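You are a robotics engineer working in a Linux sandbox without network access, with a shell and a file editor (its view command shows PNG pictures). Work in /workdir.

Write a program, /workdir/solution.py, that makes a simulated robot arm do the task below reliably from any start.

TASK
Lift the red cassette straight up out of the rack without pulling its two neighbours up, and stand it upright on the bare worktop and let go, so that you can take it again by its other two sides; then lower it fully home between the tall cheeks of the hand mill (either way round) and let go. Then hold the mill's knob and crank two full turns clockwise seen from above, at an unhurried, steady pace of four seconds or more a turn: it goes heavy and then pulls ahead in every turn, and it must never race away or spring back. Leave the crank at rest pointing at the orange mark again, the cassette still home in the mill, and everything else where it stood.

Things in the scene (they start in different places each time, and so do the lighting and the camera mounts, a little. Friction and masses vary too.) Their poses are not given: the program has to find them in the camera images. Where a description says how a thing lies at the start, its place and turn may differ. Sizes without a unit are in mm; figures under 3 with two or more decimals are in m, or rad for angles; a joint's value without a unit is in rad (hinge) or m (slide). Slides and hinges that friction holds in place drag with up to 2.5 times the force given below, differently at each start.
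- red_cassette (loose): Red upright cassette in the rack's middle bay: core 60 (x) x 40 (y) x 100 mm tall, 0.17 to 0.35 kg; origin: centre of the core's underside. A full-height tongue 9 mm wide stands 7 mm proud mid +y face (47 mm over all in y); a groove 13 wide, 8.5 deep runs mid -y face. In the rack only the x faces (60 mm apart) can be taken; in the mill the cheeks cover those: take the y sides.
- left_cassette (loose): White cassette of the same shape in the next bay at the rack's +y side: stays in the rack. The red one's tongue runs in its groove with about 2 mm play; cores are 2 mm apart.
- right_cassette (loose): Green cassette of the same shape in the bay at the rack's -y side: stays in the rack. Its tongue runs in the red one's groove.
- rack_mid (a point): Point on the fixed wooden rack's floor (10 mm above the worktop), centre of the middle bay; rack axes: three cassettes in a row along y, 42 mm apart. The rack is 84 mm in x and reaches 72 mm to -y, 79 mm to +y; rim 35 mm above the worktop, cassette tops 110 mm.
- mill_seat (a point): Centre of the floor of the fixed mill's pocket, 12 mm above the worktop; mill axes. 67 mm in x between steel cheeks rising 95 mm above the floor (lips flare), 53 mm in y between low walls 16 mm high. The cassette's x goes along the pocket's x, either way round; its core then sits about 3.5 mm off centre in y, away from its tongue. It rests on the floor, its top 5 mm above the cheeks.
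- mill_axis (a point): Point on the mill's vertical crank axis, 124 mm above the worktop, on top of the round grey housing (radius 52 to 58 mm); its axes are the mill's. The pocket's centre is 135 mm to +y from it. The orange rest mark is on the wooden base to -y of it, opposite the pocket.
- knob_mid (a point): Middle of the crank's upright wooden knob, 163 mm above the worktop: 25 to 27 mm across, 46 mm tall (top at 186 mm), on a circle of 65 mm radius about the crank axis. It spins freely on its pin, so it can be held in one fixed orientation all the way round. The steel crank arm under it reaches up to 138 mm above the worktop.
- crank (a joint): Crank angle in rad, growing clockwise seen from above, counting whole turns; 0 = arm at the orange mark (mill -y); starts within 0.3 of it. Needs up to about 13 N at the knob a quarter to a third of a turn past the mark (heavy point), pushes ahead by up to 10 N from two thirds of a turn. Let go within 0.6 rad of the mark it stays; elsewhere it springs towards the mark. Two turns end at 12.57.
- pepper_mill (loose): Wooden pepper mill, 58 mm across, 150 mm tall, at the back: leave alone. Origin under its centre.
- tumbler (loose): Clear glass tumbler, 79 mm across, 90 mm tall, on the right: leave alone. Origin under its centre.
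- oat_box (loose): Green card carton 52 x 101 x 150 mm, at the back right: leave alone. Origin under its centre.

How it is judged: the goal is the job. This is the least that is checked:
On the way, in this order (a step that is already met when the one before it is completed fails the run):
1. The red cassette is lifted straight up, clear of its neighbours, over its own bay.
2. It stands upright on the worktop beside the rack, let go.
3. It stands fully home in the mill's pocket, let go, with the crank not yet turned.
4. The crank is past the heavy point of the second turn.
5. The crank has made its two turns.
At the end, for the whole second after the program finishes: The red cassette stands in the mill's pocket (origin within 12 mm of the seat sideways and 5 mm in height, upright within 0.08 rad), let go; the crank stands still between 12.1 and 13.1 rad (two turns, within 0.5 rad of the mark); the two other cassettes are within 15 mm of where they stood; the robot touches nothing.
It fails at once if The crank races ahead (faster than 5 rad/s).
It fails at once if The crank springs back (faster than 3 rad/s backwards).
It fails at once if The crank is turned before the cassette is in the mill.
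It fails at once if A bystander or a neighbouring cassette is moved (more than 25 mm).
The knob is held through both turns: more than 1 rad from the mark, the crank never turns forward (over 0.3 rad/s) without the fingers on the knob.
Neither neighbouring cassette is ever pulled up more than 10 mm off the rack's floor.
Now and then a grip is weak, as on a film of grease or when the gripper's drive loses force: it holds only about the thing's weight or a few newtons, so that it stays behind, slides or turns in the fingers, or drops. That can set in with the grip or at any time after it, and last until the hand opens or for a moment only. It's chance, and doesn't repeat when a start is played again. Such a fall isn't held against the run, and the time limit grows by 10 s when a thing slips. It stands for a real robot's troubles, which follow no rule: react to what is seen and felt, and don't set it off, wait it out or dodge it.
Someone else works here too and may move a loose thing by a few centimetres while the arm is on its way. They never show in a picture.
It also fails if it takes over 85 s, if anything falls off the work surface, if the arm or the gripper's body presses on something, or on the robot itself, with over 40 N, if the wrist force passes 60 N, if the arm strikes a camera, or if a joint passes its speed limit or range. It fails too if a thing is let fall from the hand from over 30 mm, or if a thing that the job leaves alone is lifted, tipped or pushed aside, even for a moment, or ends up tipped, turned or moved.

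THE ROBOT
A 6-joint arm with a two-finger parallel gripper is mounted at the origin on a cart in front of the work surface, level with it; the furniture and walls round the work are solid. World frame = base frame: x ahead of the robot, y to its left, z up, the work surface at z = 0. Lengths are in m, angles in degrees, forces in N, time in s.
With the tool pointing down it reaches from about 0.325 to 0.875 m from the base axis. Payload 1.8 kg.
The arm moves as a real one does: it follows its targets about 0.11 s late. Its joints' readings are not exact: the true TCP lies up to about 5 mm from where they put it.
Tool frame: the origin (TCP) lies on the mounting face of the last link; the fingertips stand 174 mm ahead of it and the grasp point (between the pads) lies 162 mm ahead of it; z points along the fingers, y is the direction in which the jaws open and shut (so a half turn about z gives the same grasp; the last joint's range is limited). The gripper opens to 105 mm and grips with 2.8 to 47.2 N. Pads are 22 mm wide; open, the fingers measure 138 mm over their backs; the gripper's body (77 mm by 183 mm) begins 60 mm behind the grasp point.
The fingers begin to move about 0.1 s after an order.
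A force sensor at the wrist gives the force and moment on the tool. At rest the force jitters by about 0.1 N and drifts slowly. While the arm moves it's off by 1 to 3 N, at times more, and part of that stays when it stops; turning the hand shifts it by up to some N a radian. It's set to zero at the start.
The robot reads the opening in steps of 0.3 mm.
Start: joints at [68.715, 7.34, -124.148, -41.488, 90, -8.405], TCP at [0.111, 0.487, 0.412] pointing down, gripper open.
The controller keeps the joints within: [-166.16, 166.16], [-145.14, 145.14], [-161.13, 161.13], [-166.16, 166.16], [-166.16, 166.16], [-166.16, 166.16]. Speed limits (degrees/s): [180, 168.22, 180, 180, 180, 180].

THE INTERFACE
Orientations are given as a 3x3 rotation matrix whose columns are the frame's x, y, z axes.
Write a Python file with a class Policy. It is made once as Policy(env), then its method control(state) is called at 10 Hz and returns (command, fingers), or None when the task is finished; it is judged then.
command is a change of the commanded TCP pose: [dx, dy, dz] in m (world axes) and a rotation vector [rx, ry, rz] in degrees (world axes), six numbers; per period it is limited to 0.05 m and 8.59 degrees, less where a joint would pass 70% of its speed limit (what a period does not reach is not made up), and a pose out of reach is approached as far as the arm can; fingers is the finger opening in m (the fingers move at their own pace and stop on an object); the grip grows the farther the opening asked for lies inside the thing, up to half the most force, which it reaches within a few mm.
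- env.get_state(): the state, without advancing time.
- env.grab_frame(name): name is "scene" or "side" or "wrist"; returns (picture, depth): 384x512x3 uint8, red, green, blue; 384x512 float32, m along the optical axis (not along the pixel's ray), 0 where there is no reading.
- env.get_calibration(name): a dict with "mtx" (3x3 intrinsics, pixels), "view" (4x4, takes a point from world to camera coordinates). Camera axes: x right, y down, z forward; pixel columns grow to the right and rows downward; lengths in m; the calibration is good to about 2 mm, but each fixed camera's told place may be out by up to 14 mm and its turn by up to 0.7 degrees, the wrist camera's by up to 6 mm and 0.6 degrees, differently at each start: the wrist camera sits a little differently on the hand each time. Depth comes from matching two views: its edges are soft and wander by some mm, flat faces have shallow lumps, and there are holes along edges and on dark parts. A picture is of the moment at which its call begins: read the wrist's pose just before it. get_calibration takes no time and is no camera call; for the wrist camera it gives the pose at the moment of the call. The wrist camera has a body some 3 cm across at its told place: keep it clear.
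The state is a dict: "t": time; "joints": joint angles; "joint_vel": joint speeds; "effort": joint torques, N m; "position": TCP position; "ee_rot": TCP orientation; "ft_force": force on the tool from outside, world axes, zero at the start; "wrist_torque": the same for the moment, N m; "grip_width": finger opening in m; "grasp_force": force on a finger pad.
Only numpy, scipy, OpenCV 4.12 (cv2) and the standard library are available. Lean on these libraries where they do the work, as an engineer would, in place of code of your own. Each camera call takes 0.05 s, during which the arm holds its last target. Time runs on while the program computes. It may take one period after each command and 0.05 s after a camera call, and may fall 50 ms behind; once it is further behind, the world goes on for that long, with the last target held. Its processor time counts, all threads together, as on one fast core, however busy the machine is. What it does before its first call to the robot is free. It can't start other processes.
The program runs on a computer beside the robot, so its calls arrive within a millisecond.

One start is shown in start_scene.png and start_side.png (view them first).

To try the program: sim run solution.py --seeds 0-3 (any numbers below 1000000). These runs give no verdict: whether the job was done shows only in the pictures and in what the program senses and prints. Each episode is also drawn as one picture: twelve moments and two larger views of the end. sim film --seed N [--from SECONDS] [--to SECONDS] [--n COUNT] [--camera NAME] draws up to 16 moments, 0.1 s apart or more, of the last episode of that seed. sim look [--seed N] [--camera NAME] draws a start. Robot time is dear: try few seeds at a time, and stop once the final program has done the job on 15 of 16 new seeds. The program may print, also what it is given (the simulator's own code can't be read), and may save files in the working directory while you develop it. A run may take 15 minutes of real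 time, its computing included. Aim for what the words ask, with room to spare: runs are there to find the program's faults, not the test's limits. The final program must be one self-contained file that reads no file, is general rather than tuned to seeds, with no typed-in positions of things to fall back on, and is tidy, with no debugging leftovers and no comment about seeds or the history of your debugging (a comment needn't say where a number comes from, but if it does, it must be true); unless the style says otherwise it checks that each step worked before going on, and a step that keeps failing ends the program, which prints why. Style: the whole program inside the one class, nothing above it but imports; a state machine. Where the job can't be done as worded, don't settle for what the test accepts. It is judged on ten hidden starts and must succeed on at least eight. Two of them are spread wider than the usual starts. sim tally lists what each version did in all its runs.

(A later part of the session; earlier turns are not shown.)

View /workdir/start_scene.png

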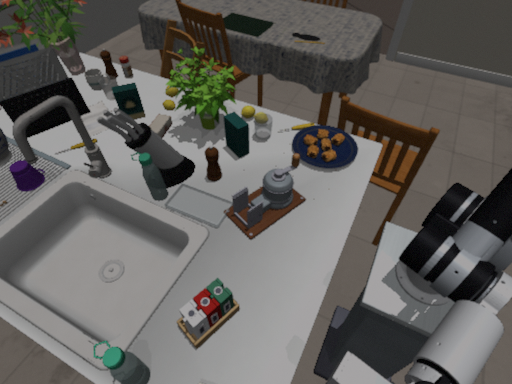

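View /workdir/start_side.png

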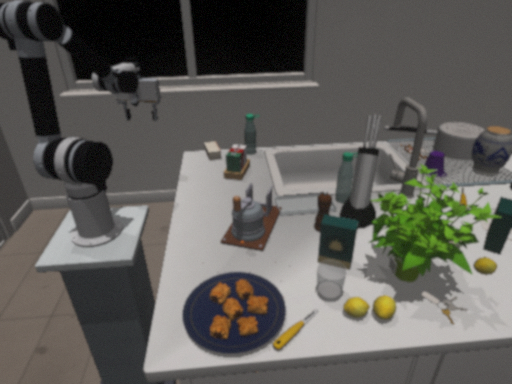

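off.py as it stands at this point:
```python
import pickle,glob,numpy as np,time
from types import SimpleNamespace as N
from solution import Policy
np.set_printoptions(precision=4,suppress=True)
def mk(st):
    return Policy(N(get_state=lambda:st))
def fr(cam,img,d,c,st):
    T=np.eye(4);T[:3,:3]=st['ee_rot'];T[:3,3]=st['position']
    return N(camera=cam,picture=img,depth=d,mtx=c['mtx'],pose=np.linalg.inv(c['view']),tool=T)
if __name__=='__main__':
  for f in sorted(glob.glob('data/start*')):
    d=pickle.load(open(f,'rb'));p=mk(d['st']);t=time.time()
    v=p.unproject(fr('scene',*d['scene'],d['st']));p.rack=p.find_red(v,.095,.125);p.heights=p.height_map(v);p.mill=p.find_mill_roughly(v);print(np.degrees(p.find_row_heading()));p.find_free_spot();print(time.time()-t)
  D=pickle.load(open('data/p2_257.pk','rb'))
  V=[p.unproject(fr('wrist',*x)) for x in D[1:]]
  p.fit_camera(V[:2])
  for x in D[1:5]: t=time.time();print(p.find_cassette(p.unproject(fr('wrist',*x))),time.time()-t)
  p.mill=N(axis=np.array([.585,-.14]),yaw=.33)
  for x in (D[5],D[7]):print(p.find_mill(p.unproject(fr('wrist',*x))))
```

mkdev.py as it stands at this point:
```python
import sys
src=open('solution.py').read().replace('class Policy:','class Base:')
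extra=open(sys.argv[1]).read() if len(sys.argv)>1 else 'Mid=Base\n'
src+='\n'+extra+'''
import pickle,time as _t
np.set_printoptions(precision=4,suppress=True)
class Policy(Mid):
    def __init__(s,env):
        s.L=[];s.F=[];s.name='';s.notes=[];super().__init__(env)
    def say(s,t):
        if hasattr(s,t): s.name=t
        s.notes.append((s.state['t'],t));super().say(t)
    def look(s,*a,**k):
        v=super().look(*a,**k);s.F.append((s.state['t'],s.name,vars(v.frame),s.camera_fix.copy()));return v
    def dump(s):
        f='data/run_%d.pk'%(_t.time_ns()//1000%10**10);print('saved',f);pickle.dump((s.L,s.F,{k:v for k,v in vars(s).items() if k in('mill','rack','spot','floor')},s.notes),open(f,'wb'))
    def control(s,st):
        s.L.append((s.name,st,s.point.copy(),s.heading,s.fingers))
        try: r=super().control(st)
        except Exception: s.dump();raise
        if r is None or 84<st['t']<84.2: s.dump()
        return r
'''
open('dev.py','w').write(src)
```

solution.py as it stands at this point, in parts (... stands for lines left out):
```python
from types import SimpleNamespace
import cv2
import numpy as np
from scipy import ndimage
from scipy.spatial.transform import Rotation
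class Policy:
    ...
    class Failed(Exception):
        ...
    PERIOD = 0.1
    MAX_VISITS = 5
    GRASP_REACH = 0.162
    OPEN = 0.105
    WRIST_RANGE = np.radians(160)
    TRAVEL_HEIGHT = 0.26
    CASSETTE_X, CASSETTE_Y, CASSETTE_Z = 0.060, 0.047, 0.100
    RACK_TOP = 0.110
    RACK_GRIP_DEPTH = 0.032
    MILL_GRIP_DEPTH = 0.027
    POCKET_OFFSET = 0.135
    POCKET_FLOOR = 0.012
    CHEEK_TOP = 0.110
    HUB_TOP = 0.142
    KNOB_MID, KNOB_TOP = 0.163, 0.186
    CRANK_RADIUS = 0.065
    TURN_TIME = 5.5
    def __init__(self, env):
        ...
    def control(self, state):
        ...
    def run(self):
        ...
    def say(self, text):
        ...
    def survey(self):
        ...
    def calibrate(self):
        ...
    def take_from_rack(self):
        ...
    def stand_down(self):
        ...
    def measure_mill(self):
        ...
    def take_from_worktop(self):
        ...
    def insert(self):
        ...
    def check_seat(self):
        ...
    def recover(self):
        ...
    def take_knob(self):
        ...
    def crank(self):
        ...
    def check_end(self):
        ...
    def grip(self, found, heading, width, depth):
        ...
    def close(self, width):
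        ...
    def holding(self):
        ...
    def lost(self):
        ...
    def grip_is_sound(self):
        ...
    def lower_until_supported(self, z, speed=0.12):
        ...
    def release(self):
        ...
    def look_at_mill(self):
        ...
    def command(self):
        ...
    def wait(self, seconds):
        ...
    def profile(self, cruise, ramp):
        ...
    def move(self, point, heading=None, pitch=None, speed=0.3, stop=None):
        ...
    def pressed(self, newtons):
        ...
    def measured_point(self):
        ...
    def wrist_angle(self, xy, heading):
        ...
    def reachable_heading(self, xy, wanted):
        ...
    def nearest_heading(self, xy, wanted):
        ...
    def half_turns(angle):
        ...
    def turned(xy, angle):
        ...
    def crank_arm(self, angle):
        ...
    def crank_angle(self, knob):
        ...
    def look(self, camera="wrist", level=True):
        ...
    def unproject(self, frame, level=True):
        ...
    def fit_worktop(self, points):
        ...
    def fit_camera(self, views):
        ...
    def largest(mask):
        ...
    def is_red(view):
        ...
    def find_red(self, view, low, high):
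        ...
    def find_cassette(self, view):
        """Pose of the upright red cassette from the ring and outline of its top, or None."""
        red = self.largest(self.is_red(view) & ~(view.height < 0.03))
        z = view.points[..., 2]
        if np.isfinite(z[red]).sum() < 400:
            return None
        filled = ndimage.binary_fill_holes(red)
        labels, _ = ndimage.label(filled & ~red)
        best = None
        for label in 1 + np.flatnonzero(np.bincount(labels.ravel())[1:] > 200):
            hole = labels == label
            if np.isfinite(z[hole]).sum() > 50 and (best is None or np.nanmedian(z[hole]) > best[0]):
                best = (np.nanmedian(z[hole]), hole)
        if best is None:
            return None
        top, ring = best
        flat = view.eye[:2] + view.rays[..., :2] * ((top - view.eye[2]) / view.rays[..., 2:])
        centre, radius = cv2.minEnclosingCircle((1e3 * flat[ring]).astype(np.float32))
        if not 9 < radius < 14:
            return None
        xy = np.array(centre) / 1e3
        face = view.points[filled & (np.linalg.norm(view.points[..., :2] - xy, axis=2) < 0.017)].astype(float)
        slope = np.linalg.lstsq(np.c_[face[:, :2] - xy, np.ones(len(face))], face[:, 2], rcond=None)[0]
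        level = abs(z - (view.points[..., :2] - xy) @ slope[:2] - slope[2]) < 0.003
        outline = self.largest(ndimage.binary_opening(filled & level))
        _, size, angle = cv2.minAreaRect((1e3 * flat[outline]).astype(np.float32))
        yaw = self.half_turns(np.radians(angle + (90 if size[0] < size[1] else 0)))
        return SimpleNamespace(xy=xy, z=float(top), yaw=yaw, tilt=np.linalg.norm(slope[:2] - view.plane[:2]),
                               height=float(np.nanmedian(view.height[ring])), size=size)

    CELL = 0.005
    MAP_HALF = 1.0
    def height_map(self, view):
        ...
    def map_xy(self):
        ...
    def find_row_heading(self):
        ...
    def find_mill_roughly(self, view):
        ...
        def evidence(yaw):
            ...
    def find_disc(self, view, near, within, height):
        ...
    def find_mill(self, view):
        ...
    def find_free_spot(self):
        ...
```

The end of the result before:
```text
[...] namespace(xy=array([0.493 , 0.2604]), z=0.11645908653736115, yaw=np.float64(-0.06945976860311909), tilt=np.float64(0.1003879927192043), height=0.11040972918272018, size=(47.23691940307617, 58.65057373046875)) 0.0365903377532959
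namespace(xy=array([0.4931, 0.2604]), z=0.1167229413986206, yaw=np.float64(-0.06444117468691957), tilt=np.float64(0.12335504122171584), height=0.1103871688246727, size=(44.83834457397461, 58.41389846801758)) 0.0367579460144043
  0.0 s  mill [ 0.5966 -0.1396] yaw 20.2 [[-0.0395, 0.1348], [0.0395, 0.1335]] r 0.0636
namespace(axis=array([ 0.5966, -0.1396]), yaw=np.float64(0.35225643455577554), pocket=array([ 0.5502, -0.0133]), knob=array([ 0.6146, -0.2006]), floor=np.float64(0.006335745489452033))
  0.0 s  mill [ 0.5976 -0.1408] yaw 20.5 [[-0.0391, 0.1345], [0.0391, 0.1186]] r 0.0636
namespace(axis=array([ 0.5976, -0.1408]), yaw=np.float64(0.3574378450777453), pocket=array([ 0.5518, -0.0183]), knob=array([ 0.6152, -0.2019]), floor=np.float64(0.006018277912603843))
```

```bash
cd /workdir; python3 - <<'E'
s=open('solution.py').read()
a=s.index("        face = view.points[filled &");b=s.index("        _, size, angle")
s=s[:a]+'''        face = ring & np.isfinite(z)
        for _ in range(3):
            points = view.points[face].astype(float)
            slope = np.linalg.lstsq(np.c_[points[:, :2] - xy, np.ones(len(points))], points[:, 2], rcond=None)[0]
            level = abs(z - (view.points[..., :2] - xy) @ slope[:2] - slope[2]) < 0.003
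            outline = self.largest(ndimage.binary_opening(filled & level))
            face = ring & np.isfinite(z) | ndimage.binary_erosion(outline, iterations=4)
'''+s[b:]
open('solution.py','w').write(s)
E
python3 off.py | grep tilt; python3 mkdev.py; sim run dev.py --seeds 0-1
```

```text
namespace(xy=array([0.4929, 0.2604]), z=0.11670571565628052, yaw=np.float64(-0.060122459505192793), tilt=np.float64(0.011384161279443264), height=0.11038292944431305, size=(46.038368225097656, 58.66716766357422)) 0.05767226219177246
namespace(xy=array([0.4929, 0.2604]), z=0.11679664254188538, yaw=np.float64(-0.05691588039468343), tilt=np.float64(0.011679719955720745), height=0.11044981330633163, size=(46.908077239990234, 57.870338439941406)) 0.05762481689453125
namespace(xy=array([0.493 , 0.2604]), z=0.11645908653736115, yaw=np.float64(-0.07626201465940063), tilt=np.float64(0.009737038485856171), height=0.11040972918272018, size=(46.87815475463867, 58.40241622924805)) 0.0554502010345459
namespace(xy=array([0.4931, 0.2604]), z=0.1167229413986206, yaw=np.float64(-0.06936882165189395), tilt=np.float64(0.010482082795133527), height=0.1103871688246727, size=(45.4448356628418, 58.037113189697266)) 0.05338859558105469
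seed 0: ran (27.58 s, 0.08 s of it while the program computed)
  peaks (forces smoothed over 0.04 s; joint_speed as a share of its limit): {'wrist_N': 15.02, 'joint_speed': 0.52}
  printed:
      0.0 s  survey
      0.1 s  rough mill [ 0.535 -0.12 ] 0.85 -24 47
      0.1 s  calibrate
      5.2 s  camera [-0.0028 -0.0097] [ 0.0031 -0.0031] planes [0.0046 0.0021 0.0034] [0.0046 0.0021 0.0034]
      5.2 s  spot [0.5   0.165] room 0.100 rack [0.5543 0.3545]
      5.2 s  take_from_rack
      6.2 s  second look [0.1067 0.1508] 1.2
      9.6 s  in hand [-0.5656 -0.0265] slid 2.8 tilt 0.014 yaw 90.2
     11.1 s  in hand [-0.5488 -0.0589] slid 2.8 tilt 0.013 yaw 89.7
     11.1 s  stand_down
     16.7 s  measure_mill
     18.8 s  mill [ 0.5456 -0.1228] yaw -22.3 [[-0.0394, 0.1334], [0.0396, 0.1334]] r 0.0642
     18.8 s  take_from_worktop
     21.5 s  second look [0.1356 0.0922] 1.2
     24.0 s  in hand [ 0.0468 -0.469 ] slid 16.7 tilt 0.005 yaw -0.3
     24.8 s  recover
     26.3 s  giving up: lost the cassette
    saved data/run_4139715782.pk
seed 1: ran (52.63 s, 0.12 s of it while the program computed)
  peaks (forces smoothed over 0.04 s; joint_speed as a share of its limit): {'wrist_N': 40.55, 'joint_speed': 0.44}
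  printed:
      0.0 s  survey
      0.1 s  rough mill [ 0.6073 -0.1429] 0.94 20 27
      0.1 s  calibrate
      5.2 s  camera [-0.0034 -0.0038] [0.0021 0.0036] planes [0.0046 0.0016 0.0035] [0.0046 0.0016 0.0035]
      5.2 s  spot [0.405 0.085] room 0.100 rack [0.4931 0.2607]
      5.2 s  take_from_rack
      6.3 s  second look [ 0.0882 -0.1846] -0.1
      9.6 s  in hand [-0.5506  0.1151] slid 0.8 tilt 0.013 yaw 90.5
     11.2 s  in hand [-0.5468  0.0756] slid 0.8 tilt 0.014 yaw 90.9
     11.2 s  stand_down
     16.7 s  measure_mill
     18.9 s  mill [ 0.5961 -0.1405] yaw 19.8 [[-0.0391, 0.1329], [0.0391, 0.1347]] r 0.0633
     18.9 s  take_from_worktop
     22.8 s  second look [ 0.0846 -0.0256] -1.2
     25.4 s  in hand [ 0.0625 -0.3482] slid 0.7 tilt 0.007 yaw -1.4
     25.4 s  insert
     27.7 s  in hand [ 0.1013 -0.3312] slid 0.7 tilt 0.005 yaw -0.1
     31.1 s  stopped -2.7 mm above the seat
     32.6 s  check_seat
     32.9 s  namespace(xy=array([ 0.5515, -0.0139]), z=0.11839732527732849, yaw=np.float64(0.3411824275190405), tilt=np.float64(0.004871671657245313), height=0.1123683974146843, size=(59.142662048339844, 44.979217529296875)) namespace(axis=array([ 0.5961, -0.1405]), yaw=np.float64(0.3462607019647776), pocket=array([ 0.5505, -0.0141]), knob=array([ 0.614 , -0.2013]), floor=np.float64(0.006429938218501254))
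     32.9 s  take_knob
     34.8 s  knob [ 0.6164 -0.2014] [ 0.614  -0.2013] r=0.06414025297280272
     37.0 s  crank
     50.0 s  check_end
     51.3 s  mill [ 0.5969 -0.139 ] yaw 19.7 [[-0.0256, 0.1326], [0.0258, 0.1329]] r 0.0637
     51.3 s  crank at -0.11 rad from the mark
     51.3 s  done
    saved data/run_4157146639.pk
seed 0 drawn, picture: /workdir/pics/film_8_0.png
seed 1 drawn, picture: /workdir/pics/film_8_1.png
2 run
```

```bash
cd /workdir; cat > lg.py <<'E'
import pickle,sys,numpy as np
np.set_printoptions(precision=1,suppress=True,linewidth=200,sign=' ',floatmode='fixed')
L,F,V,notes=pickle.load(open(sys.argv[1],'rb'));a,b=map(float,sys.argv[2:4]);step=int(sys.argv[4]) if len(sys.argv)>4 else 1
for n,st,p,h,f in L[::step]:
    if a<=st['t']<=b:
        g=st['position']+.162*st['ee_rot'][:,2];x=''
        if n=='crank':
            m=V['mill'];d=g[:2]-m.axis;r=np.linalg.norm(d);u=d/r;t=np.array([u[1],-u[0]])
            ang=np.degrees(m.yaw-np.pi/2-np.arctan2(u[1],u[0]))%360
            x=f"ang {ang:5.0f} r {r*1e3:.1f} Fr {st['ft_force'][:2]@u:5.1f} Ft {st['ft_force'][:2]@t:5.1f}"
        print(f"{st['t']:.2f} {n[:9]:9}",g*1e3,(p-g)*1e3,st['ft_force'],np.round(st['wrist_torque']*10,1),f"w {st['grip_width']*1e3:.1f}/{f*1e3:.0f} g {st['grasp_force']:.1f}",x)
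E
python3 lg.py data/run_4139715782.pk 6.5 16.5; python3 lg.py data/run_4139715782.pk 22.3 25.5
```

```bash
cd /workdir; python3 lg.py data/run_4157146639.pk 28 32;python3 lg.py data/run_4157146639.pk 35.5 50
```

View /workdir/pics/film_8_1.png

```text
6.58 take_from [ 555.9  354.7  148.5] [-1.4 -0.0 -6.8] [-0.4 -1.4 -0.2] [-0.7  0.2 -0.2] w 90.1/90 g 0.0 
6.68 take_from [ 557.2  355.3  148.6] [ -2.7  -0.7 -14.6] [ 0.6 -1.2  1.1] [-0.6 -0.1 -0.1] w 90.1/90 g 0.0 
6.78 take_from [ 556.5  355.0  140.6] [ -2.1  -0.4 -15.4] [-0.3 -1.6  0.2] [-0.8  0.1 -0.1] w 90.1/90 g 0.0 
6.88 take_from [ 555.4  354.5  128.5] [ -1.0   0.2 -12.2] [ 0.5 -1.2  1.0] [-0.6 -0.0 -0.1] w 90.1/90 g 0.0 
6.98 take_from [ 554.7  354.1  117.5] [ -0.3   0.5 -10.0] [ 0.1 -1.1  0.2] [-0.8  0.2 -0.1] w 90.1/90 g 0.0 
7.08 take_from [ 554.7  354.1  108.3] [-0.3  0.5 -9.7] [ 0.1 -1.1  0.2] [-0.6 -0.0 -0.1] w 90.1/90 g 0.0 
7.18 take_from [ 554.7  354.1   99.8] [-0.3  0.5 -8.8] [-0.3 -0.8  0.4] [-0.6 -0.1 -0.1] w 90.1/90 g 0.0 
7.28 take_from [ 554.5  354.0   92.0] [-0.1  0.6 -5.5] [ 0.1 -1.3 -0.4] [-0.7 -0.0 -0.1] w 90.1/90 g 0.0 
7.38 take_from [ 554.3  353.9   86.9] [ 0.2  0.8 -1.6] [-0.1 -1.2 -0.2] [-0.7 -0.1 -0.1] w 90.1/90 g 0.0 
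7.48 take_from [ 554.4  354.0   85.6] [ 0.0  0.7 -0.2] [ 0.1 -1.2 -0.3] [-0.7 -0.1 -0.1] w 90.1/90 g 0.0 
7.58 take_from [ 554.6  354.1   85.8] [-0.2  0.6 -0.5] [ 0.2 -1.2  0.0] [-0.6 -0.1 -0.1] w 90.1/90 g 0.0 
7.68 take_from [ 554.6  354.1   85.8] [-0.2  0.6 -0.5] [ 0.0 -1.2  0.0] [-0.7 -0.1 -0.1] w 90.1/90 g 0.0 
7.78 take_from [ 554.6  354.1   85.8] [-0.2  0.6 -0.5] [ 0.2 -1.1 -0.2] [-0.7 -0.1 -0.1] w 90.1/48 g 0.0 
7.88 take_from [ 554.6  354.1   85.8] [-0.2  0.6 -0.5] [ 0.1 -1.3  0.0] [-0.7  0.0 -0.2] w 78.3/48 g 0.0 
7.98 take_from [ 554.7  354.1   85.8] [-0.2  0.6 -0.5] [ 1.7  0.3 -1.6] [ 1.9 -7.3 -0.0] w 59.9/48 g 3.0 
8.08 take_from [ 554.6  354.1   85.8] [-0.2  0.6 -0.5] [-0.0 -1.3  0.1] [-0.9  0.1 -0.1] w 59.9/48 g 23.6 
8.18 take_from [ 554.7  354.1   85.8] [-0.2  0.6 -0.5] [ 0.6 -1.2  0.3] [-0.6 -2.2 -0.1] w 59.9/48 g 23.6 
8.28 take_from [ 554.7  354.1   85.9] [-0.2  0.6  1.7] [ 0.7 -1.1  0.1] [-0.4 -2.3 -0.1] w 59.9/48 g 17.2 
8.38 take_from [ 554.6  354.1   86.0] [-0.2  0.6  6.1] [ 0.1 -1.3 -2.0] [-0.7 -0.9 -0.1] w 59.9/48 g 17.1 
8.48 take_from [ 554.1  353.9   88.8] [ 0.3  0.8  7.8] [-0.1 -1.5 -3.1] [-0.8 -0.1 -0.0] w 59.9/48 g 23.6 
8.58 take_from [ 553.9  353.7   94.5] [ 0.5  0.9  6.5] [ 0.0 -1.1 -3.5] [-0.7 -0.1 -0.1] w 59.9/48 g 23.6 
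8.68 take_from [ 553.8  353.7  100.4] [ 0.6  1.0  5.2] [ 0.0 -1.5 -3.3] [-0.7 -0.1 -0.0] w 59.9/48 g 23.6 
8.78 take_from [ 553.3  353.4  105.0] [ 1.1  1.2  5.1] [ 0.7 -1.1 -3.0] [-0.7 -0.1 -0.2] w 59.9/48 g 23.6 
8.88 take_from [ 552.7  353.2  108.9] [ 1.7  1.5  5.7] [ 0.7 -1.1 -3.4] [-0.4 -2.1 -0.1] w 59.9/48 g 23.6 
8.98 take_from [ 552.4  353.0  113.0] [ 2.1  1.7  6.1] [-0.5 -1.7 -2.7] [-0.9  0.3 -0.2] w 59.9/48 g 23.6 
9.08 take_from [ 553.2  353.6  118.3] [ 1.2  1.1  5.3] [-0.6 -1.6 -2.7] [-0.6 -0.0 -0.1] w 59.9/48 g 23.6 
9.18 take_from [ 553.9  353.9  123.5] [ 0.5  0.8  4.5] [ 0.1 -1.4 -2.9] [-0.7 -0.2 -0.1] w 59.9/48 g 23.6 
9.28 take_from [ 554.3  354.1  128.3] [ 0.1  0.6  2.0] [ 0.1 -1.3 -2.8] [-0.7 -0.1 -0.0] w 59.9/48 g 23.6 
9.38 take_from [ 554.7  354.3  131.4] [-0.2  0.4 -1.1] [ 0.1 -1.2 -2.6] [-0.7 -0.0  0.0] w 59.9/48 g 23.6 
9.48 take_from [ 554.6  354.3  131.8] [-0.2  0.4 -1.4] [-0.1 -1.4 -3.2] [-0.8  0.1 -0.1] w 59.9/48 g 23.6 
9.58 take_from [ 554.6  354.3  131.7] [-0.2  0.4 -1.4] [ 0.0 -1.3 -3.1] [-0.7 -0.1 -0.1] w 59.9/48 g 23.6 
9.73 take_from [ 554.6  354.3  131.7] [-0.2  0.4 -0.3] [-0.0 -1.2 -3.2] [-0.7 -0.1 -0.2] w 59.9/48 g 23.6 
9.83 take_from [ 553.8  353.9  131.1] [ 0.6  0.8  4.4] [-0.2 -1.3 -3.5] [-0.9  0.2 -0.1] w 59.9/48 g 23.6 
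9.93 take_from [ 554.0  353.9  134.3] [ 0.5  0.7  8.2] [-0.4 -0.9 -3.8] [-0.8 -0.2 -0.1] w 59.9/48 g 23.6 
10.03 take_from [ 554.4  354.2  141.9] [ 0.0  0.5  8.7] [ 0.2 -0.2 -4.0] [-0.6  0.0 -0.1] w 59.9/48 g 23.6 
10.13 take_from [ 554.8  354.4  151.3] [-0.4  0.3  7.4] [ 0.4 -0.9 -3.9] [-0.6 -0.1 -0.0] w 59.9/48 g 23.6 
10.23 take_from [ 554.9  354.4  160.2] [-0.5  0.2  6.6] [-0.8 -0.6 -2.8] [-0.7  0.0 -0.0] w 59.9/48 g 23.6 
10.33 take_from [ 554.8  354.4  168.1] [-0.4  0.3  6.8] [ 0.3 -1.4 -3.4] [-0.7  0.0 -0.1] w 59.9/48 g 23.6 
10.43 take_from [ 554.7  354.3  175.8] [-0.3  0.4  7.3] [ 0.2 -1.0 -3.0] [-0.8  0.1 -0.1] w 59.9/48 g 23.6 
10.53 take_from [ 554.7  354.3  183.7] [-0.2  0.4  7.5] [ 0.2 -1.5 -2.7] [-0.7  0.1 -0.2] w 59.9/48 g 23.6 
10.63 take_from [ 554.7  354.3  191.7] [-0.2  0.4  6.4] [ 0.6 -2.0 -2.8] [-0.8 -0.1 -0.2] w 59.9/48 g 23.6 
10.73 take_from [ 554.8  354.4  199.0] [-0.4  0.3  3.2] [ 0.2 -1.6 -2.6] [-0.8 -0.1 -0.1] w 59.9/48 g 23.6 
10.83 take_from [ 554.9  354.4  203.6] [-0.5  0.2 -0.2] [-0.2 -1.4 -2.7] [-0.8 -0.1 -0.1] w 59.9/48 g 23.6 
10.93 take_from [ 554.8  354.4  204.7] [-0.3  0.3 -1.3] [ 0.0 -1.3 -2.9] [-0.7 -0.0 -0.1] w 59.9/48 g 23.6 
11.03 take_from [ 554.6  354.3  204.5] [-0.2  0.4 -1.1] [-0.0 -1.2 -3.1] [-0.6 -0.1 -0.1] w 59.9/48 g 23.6 
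11.13 take_from [ 554.6  354.2  204.4] [-0.2  0.4 -1.1] [ 0.1 -1.3 -3.2] [-0.7  0.0 -0.1] w 59.9/48 g 23.6 
11.28 stand_dow [ 554.6  354.2  204.5] [-0.6 -1.2 -1.1] [-0.0 -1.2 -3.1] [-0.6 -0.0 -0.1] w 59.9/48 g 23.6 
11.38 stand_dow [ 554.6  354.3  205.0] [-2.5 -7.5 -1.7] [ 0.3 -1.1 -3.4] [-0.4 -0.6 -0.1] w 59.9/48 g 23.6 
11.48 stand_dow [ 551.0  351.0  204.7] [ -2.4 -16.9  -1.3] [-0.1  0.2 -4.0] [ 0.6  0.1 -0.1] w 59.9/48 g 23.6 
11.58 stand_dow [ 546.6  338.9  203.9] [ -3.0 -22.1  -0.6] [-0.4 -0.3 -3.4] [ 0.0  0.0 -0.2] w 59.9/48 g 23.6 
11.68 stand_dow [ 542.2  322.0  204.5] [ -4.1 -24.2  -1.2] [ 0.0 -1.9 -1.9] [-0.3 -0.1 -0.1] w 59.9/48 g 23.6 
11.78 stand_dow [ 537.3  303.3  205.2] [ -4.7 -24.5  -1.9] [ 0.3 -2.1 -2.7] [-0.6 -0.1 -0.1] w 59.9/48 g 23.6 
11.88 stand_dow [ 532.2  284.2  205.5] [ -4.9 -24.4  -2.2] [-0.4 -2.0 -3.6] [-0.6 -0.1 -0.2] w 59.9/48 g 23.6 
11.98 stand_dow [ 526.9  265.2  205.6] [ -5.1 -24.3  -2.3] [ 0.5 -1.4 -2.8] [-0.6  0.0 -0.1] w 59.9/48 g 23.6 
12.08 stand_dow [ 521.6  246.1  205.6] [ -5.3 -24.2  -2.3] [ 0.5 -1.0 -3.4] [-0.7 -0.1 -0.2] w 59.9/48 g 23.6 
12.18 stand_dow [ 516.3  227.1  205.6] [ -5.4 -24.2  -2.3] [ 0.4 -1.2 -2.6] [-0.6 -0.0 -0.1] w 59.9/48 g 23.6 
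12.28 stand_dow [ 511.1  208.3  205.7] [ -5.2 -22.8  -2.3] [-0.0 -0.9 -3.4] [-0.9  0.0 -0.1] w 59.9/48 g 23.6 
12.38 stand_dow [ 506.3  191.2  205.9] [ -4.1 -18.3  -2.6] [-0.6 -1.1 -3.5] [-1.2  0.2 -0.1] w 59.9/48 g 23.6 
12.48 stand_dow [ 502.9  177.5  206.1] [ -2.5 -11.0  -2.7] [-0.6 -1.1 -2.6] [-1.4  0.1 -0.1] w 59.9/48 g 23.6 
12.58 stand_dow [ 501.0  169.2  205.6] [-1.0 -4.2 -2.2] [-0.2 -1.5 -3.1] [-1.4  0.1 -0.1] w 59.9/48 g 23.6 
12.68 stand_dow [ 500.3  166.1  204.8] [-0.3 -1.1 -2.4] [-0.1 -1.6 -3.3] [-1.1 -0.0 -0.1] w 59.9/48 g 23.6 
12.78 stand_dow [ 500.4  165.5  204.8] [-0.4 -0.5 -6.0] [-0.2 -1.0 -2.9] [-0.6  0.1 -0.1] w 59.9/48 g 23.6 
12.88 stand_dow [ 501.1  165.6  204.3] [ -1.1  -0.6 -12.8] [-0.2 -1.0 -1.8] [-0.6 -0.1 -0.1] w 59.9/48 g 23.6 
12.98 stand_dow [ 501.1  165.5  197.0] [ -1.1  -0.5 -15.6] [ 0.0 -1.7 -1.9] [-0.7  0.0 -0.1] w 59.9/48 g 23.6 
13.08 stand_dow [ 500.6  165.3  185.3] [ -0.6  -0.3 -14.8] [ 0.8 -1.1 -2.7] [-0.7  0.0 -0.1] w 59.9/48 g 23.6 
13.18 stand_dow [ 500.3  165.2  173.7] [ -0.3  -0.2 -14.1] [-0.1 -0.9 -2.7] [-0.7  0.1 -0.2] w 59.9/48 g 23.6 
13.28 stand_dow [ 500.4  165.2  162.6] [ -0.4  -0.2 -13.9] [-0.2 -1.2 -3.6] [-0.7  0.0 -0.1] w 59.9/48 g 23.6 
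13.38 stand_dow [ 500.4  165.2  151.7] [ -0.4  -0.2 -14.0] [ 0.2 -1.2 -3.3] [-0.7  0.0 -0.1] w 59.9/48 g 23.6 
13.48 stand_dow [ 500.4  165.2  140.8] [ -0.4  -0.2 -14.0] [-0.7 -0.7 -2.9] [-0.8 -0.1 -0.2] w 59.9/48 g 23.6 
13.58 stand_dow [ 500.5  165.2  129.9] [ -0.5  -0.2 -14.0] [-0.0 -1.3 -3.0] [-0.8 -0.0 -0.2] w 59.9/48 g 23.6 
13.68 stand_dow [ 500.5  165.2  119.0] [ -0.5  -0.2 -14.0] [ 0.5 -1.1 -2.8] [-0.7 -0.1 -0.2] w 59.9/48 g 23.6 
13.78 stand_dow [ 500.5  165.2  108.1] [ -0.5  -0.2 -13.1] [-0.2 -1.4 -2.4] [-0.7 -0.1 -0.1] w 59.9/48 g 23.6 
13.88 stand_dow [ 500.2  165.2   97.7] [ -0.2  -0.2 -10.1] [-0.7 -1.7 -3.4] [-0.6 -0.0 -0.1] w 59.9/48 g 23.6 
13.98 stand_dow [ 499.8  165.1   89.5] [ 0.2 -0.1 -5.5] [-0.5 -1.2 -2.4] [-0.7 -0.1 -0.1] w 59.9/48 g 23.6 
14.08 stand_dow [ 499.6  165.1   84.9] [ 0.4 -0.1 -1.8] [-0.2 -1.0 -2.9] [-0.6 -0.0 -0.2] w 59.9/48 g 23.6 
14.18 stand_dow [ 499.9  165.1   84.0] [ 0.1 -0.1 -0.9] [-0.1 -1.1 -3.0] [-0.7 -0.0 -0.1] w 59.9/48 g 23.6 
14.28 stand_dow [ 500.2  165.2   84.3] [-0.2 -0.2 -1.2] [-0.1 -1.2 -2.9] [-0.7 -0.1 -0.1] w 59.9/48 g 23.6 
14.38 stand_dow [ 500.1  165.2   84.3] [-0.1 -0.2 -2.3] [-0.2 -1.2 -3.0] [-0.7  0.0 -0.1] w 59.9/48 g 23.6 
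14.48 stand_dow [ 500.7  165.1   84.3] [-0.7 -0.1 -3.5] [ 0.1 -1.3 -2.5] [-1.0 -0.3 -0.1] w 59.9/48 g 23.6 
14.58 stand_dow [ 500.5  165.1   82.8] [-0.5 -0.1 -3.0] [ 0.1 -1.1 -3.3] [-0.7  0.0 -0.2] w 59.9/48 g 23.6 
14.68 stand_dow [ 500.3  165.0   81.1] [-0.3 -0.0 -2.4] [-0.1 -1.1 -3.0] [-0.6  0.1 -0.1] w 59.9/48 g 23.6 
14.78 stand_dow [ 500.3  165.0   79.8] [-0.3 -0.0 -2.2] [-0.1 -1.1 -2.8] [-0.7 -0.1 -0.1] w 59.9/48 g 23.6 
14.88 stand_dow [ 500.3  164.9   78.7] [-0.3  0.1 -2.2] [-0.2 -1.5 -3.2] [-0.8  0.0 -0.1] w 59.9/48 g 23.6 
14.98 stand_dow [ 500.5  164.4   77.6] [-0.5  0.6 -2.2] [-0.2 -1.2 -3.1] [-0.9  0.0 -0.2] w 59.9/48 g 23.6 
15.08 stand_dow [ 500.9  164.4   77.2] [-0.9  0.6 -2.9] [-2.4 -1.1  6.4] [-1.9  3.3 -0.3] w 59.9/48 g 23.6 
15.18 stand_dow [ 501.5  164.5   77.2] [-1.5  0.5 -2.9] [-5.0 -2.0 17.0] [-4.9 16.5 -0.3] w 59.9/90 g 23.6 
15.28 stand_dow [ 500.9  164.4   76.1] [-0.9  0.6 -1.8] [ 0.0 -1.2  0.1] [-0.8  0.0 -0.1] w 71.7/90 g 0.0 
15.38 stand_dow [ 500.8  164.4   75.7] [-0.8  0.6 -1.4] [-0.3 -1.4 -0.2] [-0.8  0.1 -0.1] w 86.9/90 g 0.0 
15.48 stand_dow [ 500.8  164.4   75.7] [-0.8  0.6 -1.4] [-0.3 -1.2  0.1] [-0.7  0.1 -0.1] w 89.5/90 g 0.0 
15.58 stand_dow [ 500.8  164.4   75.7] [-0.8  0.6 -1.4] [-0.1 -1.3  0.0] [-0.7 -0.1 -0.1] w 89.8/90 g 0.0 
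15.68 stand_dow [ 500.8  164.4   75.7] [-0.8  0.6 -1.4] [ 0.1 -1.3  0.0] [-0.7  0.1 -0.1] w 90.1/90 g 0.0 
15.78 stand_dow [ 500.8  164.4   75.7] [-0.8  0.6 -0.0] [ 0.0 -1.3  0.0] [-0.7  0.0 -0.1] w 90.1/90 g 0.0 
15.88 stand_dow [ 499.3  164.1   74.3] [ 0.7  0.9  7.1] [ 0.3 -1.1 -0.6] [-0.8  0.1 -0.1] w 90.1/90 g 0.0 
15.98 stand_dow [ 497.5  163.8   76.7] [  2.5   1.2  16.2] [ 0.0 -1.2 -0.9] [-0.6 -0.0 -0.1] w 90.1/90 g 0.0 
16.08 stand_dow [ 497.1  163.7   87.8] [  2.9   1.3  20.8] [ 0.9 -1.4 -0.5] [-0.6 -0.4 -0.0] w 90.1/90 g 0.0 
16.18 stand_dow [ 495.6  163.4  102.8] [  4.4   1.6  23.0] [ 0.0 -1.6  0.4] [-0.6 -0.2 -0.1] w 90.1/90 g 0.0 
16.28 stand_dow [ 494.6  163.2  119.4] [  5.4   1.8  23.5] [ 0.1 -1.9 -0.4] [-0.7  0.0 -0.1] w 90.1/90 g 0.0 
16.38 stand_dow [ 495.1  163.3  137.1] [  4.9   1.7  21.7] [-0.8 -1.9 -0.1] [-0.7 -0.0 -0.0] w 90.1/90 g 0.0 
16.48 stand_dow [ 495.5  163.4  153.2] [  4.5   1.6  17.0] [ 0.3 -1.2 -0.2] [-0.7 -0.1 -0.1] w 90.1/90 g 0.0 
22.33 take_from [ 501.6  165.5   95.3] [-0.3 -0.2 -9.7] [ 1.1  0.1  0.2] [-0.3 -0.3 -0.2] w 77.0/77 g 0.0 
22.43 take_from [ 501.3  165.4   86.8] [-0.1 -0.1 -6.0] [ 0.5  0.1 -0.1] [-0.2 -0.2  0.0] w 77.0/77 g 0.0 
22.53 take_from [ 501.0  165.3   81.2] [ 0.3 -0.0 -1.7] [ 0.5 -0.3 -0.3] [-0.3 -0.3 -0.0] w 77.0/77 g 0.0 
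22.63 take_from [ 501.2  165.4   79.7] [ 0.1 -0.1 -0.2] [ 0.3 -0.6 -0.2] [-0.2 -0.2 -0.1] w 77.0/77 g 0.0 
22.73 take_from [ 501.5  165.4   80.0] [-0.3 -0.1 -0.5] [ 0.4 -0.4  0.1] [-0.2 -0.2  0.0] w 77.0/77 g 0.0 
22.83 take_from [ 501.5  165.4   80.0] [-0.3 -0.1 -0.5] [ 0.6 -0.4  0.1] [-0.3 -0.4 -0.1] w 77.0/77 g 0.0 
22.93 take_from [ 501.5  165.4   80.0] [-0.3 -0.1 -0.5] [ 0.5 -0.4 -0.1] [-0.3 -0.3 -0.0] w 77.0/35 g 0.0 
23.03 take_from [ 501.5  165.4   80.0] [-0.2 -0.1 -0.5] [ 0.5 -0.4 -0.0] [-0.2 -0.3 -0.1] w 65.1/35 g 0.0 
23.13 take_from [ 501.5  165.6   80.0] [-0.2 -0.3 -0.5] [-0.4  1.3  2.0] [ 6.1  1.7 -0.2] w 47.0/35 g 3.1 
23.23 take_from [ 501.5  165.4   80.0] [-0.3 -0.1 -0.5] [ 0.5 -0.5 -0.2] [-0.7 -0.5  0.0] w 46.7/35 g 23.6 
23.33 take_from [ 501.5  165.4   80.0] [-0.2 -0.1 -0.5] [ 0.1 -0.1  0.1] [-0.1  0.3  0.1] w 46.7/35 g 23.6 
23.43 take_from [ 501.5  165.4   80.0] [-0.2 -0.2  2.0] [ 0.4 -0.3 -0.2] [ 0.0 -0.1 -0.2] w 47.0/35 g 11.1 
23.53 take_from [ 501.8  165.5   81.2] [-0.5 -0.2  5.8] [ 0.9 -0.0 -1.4] [-0.4 -0.6 -0.1] w 47.0/35 g 10.9 
23.63 take_from [ 501.1  165.4   85.3] [ 0.1 -0.1  6.8] [ 0.8 -0.1 -1.6] [-0.1 -0.1 -0.0] w 47.0/35 g 10.9 
23.73 take_from [ 501.4  165.4   91.8] [-0.1 -0.1  2.8] [ 0.4 -0.6 -0.7] [-0.5 -0.2 -0.0] w 47.0/35 g 10.9 
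23.83 take_from [ 501.5  165.4   95.9] [-0.3 -0.1 -1.4] [ 0.9 -0.5 -0.8] [-0.4 -0.3 -0.1] w 47.0/35 g 10.9 
23.93 take_from [ 501.4  165.4   96.3] [-0.1 -0.1 -1.8] [ 1.1 -0.3  0.7] [-0.1 -1.2  0.0] w 47.0/35 g 10.9 
24.03 take_from [ 501.2  165.4   96.1] [ 0.0 -0.1 -1.6] [ 0.9 -0.3  0.7] [-0.1 -1.2 -0.1] w 47.0/35 g 10.9 
24.18 take_from [ 501.1  165.3   96.0] [ 0.2 -0.1 -1.5] [ 1.0 -0.2  0.8] [ 0.0 -1.2  0.1] w 47.0/35 g 10.9 
24.28 take_from [ 501.0  165.4   95.9] [ 0.3 -0.1 -1.4] [ 1.2 -0.1  0.9] [ 0.1 -1.1  0.1] w 47.0/35 g 10.9 
24.38 take_from [ 501.0  165.3   95.9] [ 0.3 -0.1 -1.4] [ 1.0 -0.3  0.8] [ 0.1 -1.2  0.0] w 47.0/35 g 10.9 
24.48 take_from [ 501.0  165.3   95.9] [ 0.3 -0.1 -2.4] [ 1.1 -0.2  0.7] [ 0.1 -1.2  0.0] w 47.0/35 g 10.9 
24.58 take_from [ 500.8  165.3   95.5] [ 0.4 -0.0 -3.2] [ 0.8 -0.3  1.5] [-0.1 -0.6  0.1] w 47.0/35 g 10.9 
24.68 take_from [ 500.1  165.2   93.3] [ 1.2  0.1 -2.0] [ 0.2  0.2  1.3] [ 0.3 -0.6  0.1] w 47.0/35 g 10.9 
24.78 take_from [ 500.0  165.2   91.3] [ 1.3  0.1 -1.1] [-0.7 -0.3  0.9] [-0.0  0.9  0.2] w 47.0/35 g 10.9 
24.88 recover   [ 500.9  165.3   90.5] [ 0.4 -0.0 -0.3] [ 0.1 -0.4  1.1] [-0.5  0.5 -0.2] w 47.0/77 g 10.9 
24.98 recover   [ 501.1  165.2   90.3] [ 0.2  0.1 -0.1] [ 0.4 -0.5  0.0] [-0.3 -0.2 -0.1] w 58.6/77 g 0.0 
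25.08 recover   [ 501.2  165.8   90.5] [ 0.1 -0.5 -0.4] [ 0.4 -0.3 -0.3] [-0.3 -0.2 -0.0] w 73.7/77 g 0.0 
25.18 recover   [ 501.2  166.1   90.7] [ 0.1 -0.8 -0.5] [ 0.4 -0.5 -0.1] [-0.3 -0.2 -0.1] w 76.7/77 g 0.0 
25.28 recover   [ 501.3  166.1   90.8] [ 0.0 -0.8 -0.6] [ 0.4 -0.6  0.0] [-0.4 -0.2 -0.2] w 77.0/77 g 0.0 
25.38 recover   [ 501.3  166.1   90.8] [-0.0 -0.8 -0.6] [ 0.4 -0.4 -0.2] [-0.3 -0.2 -0.0] w 77.0/77 g 0.0 
25.48 recover   [ 501.3  166.1   90.8] [-0.0 -0.8  0.9] [ 0.4 -0.4 -0.0] [-0.3 -0.3 -0.1] w 77.0/77 g 0.0
```

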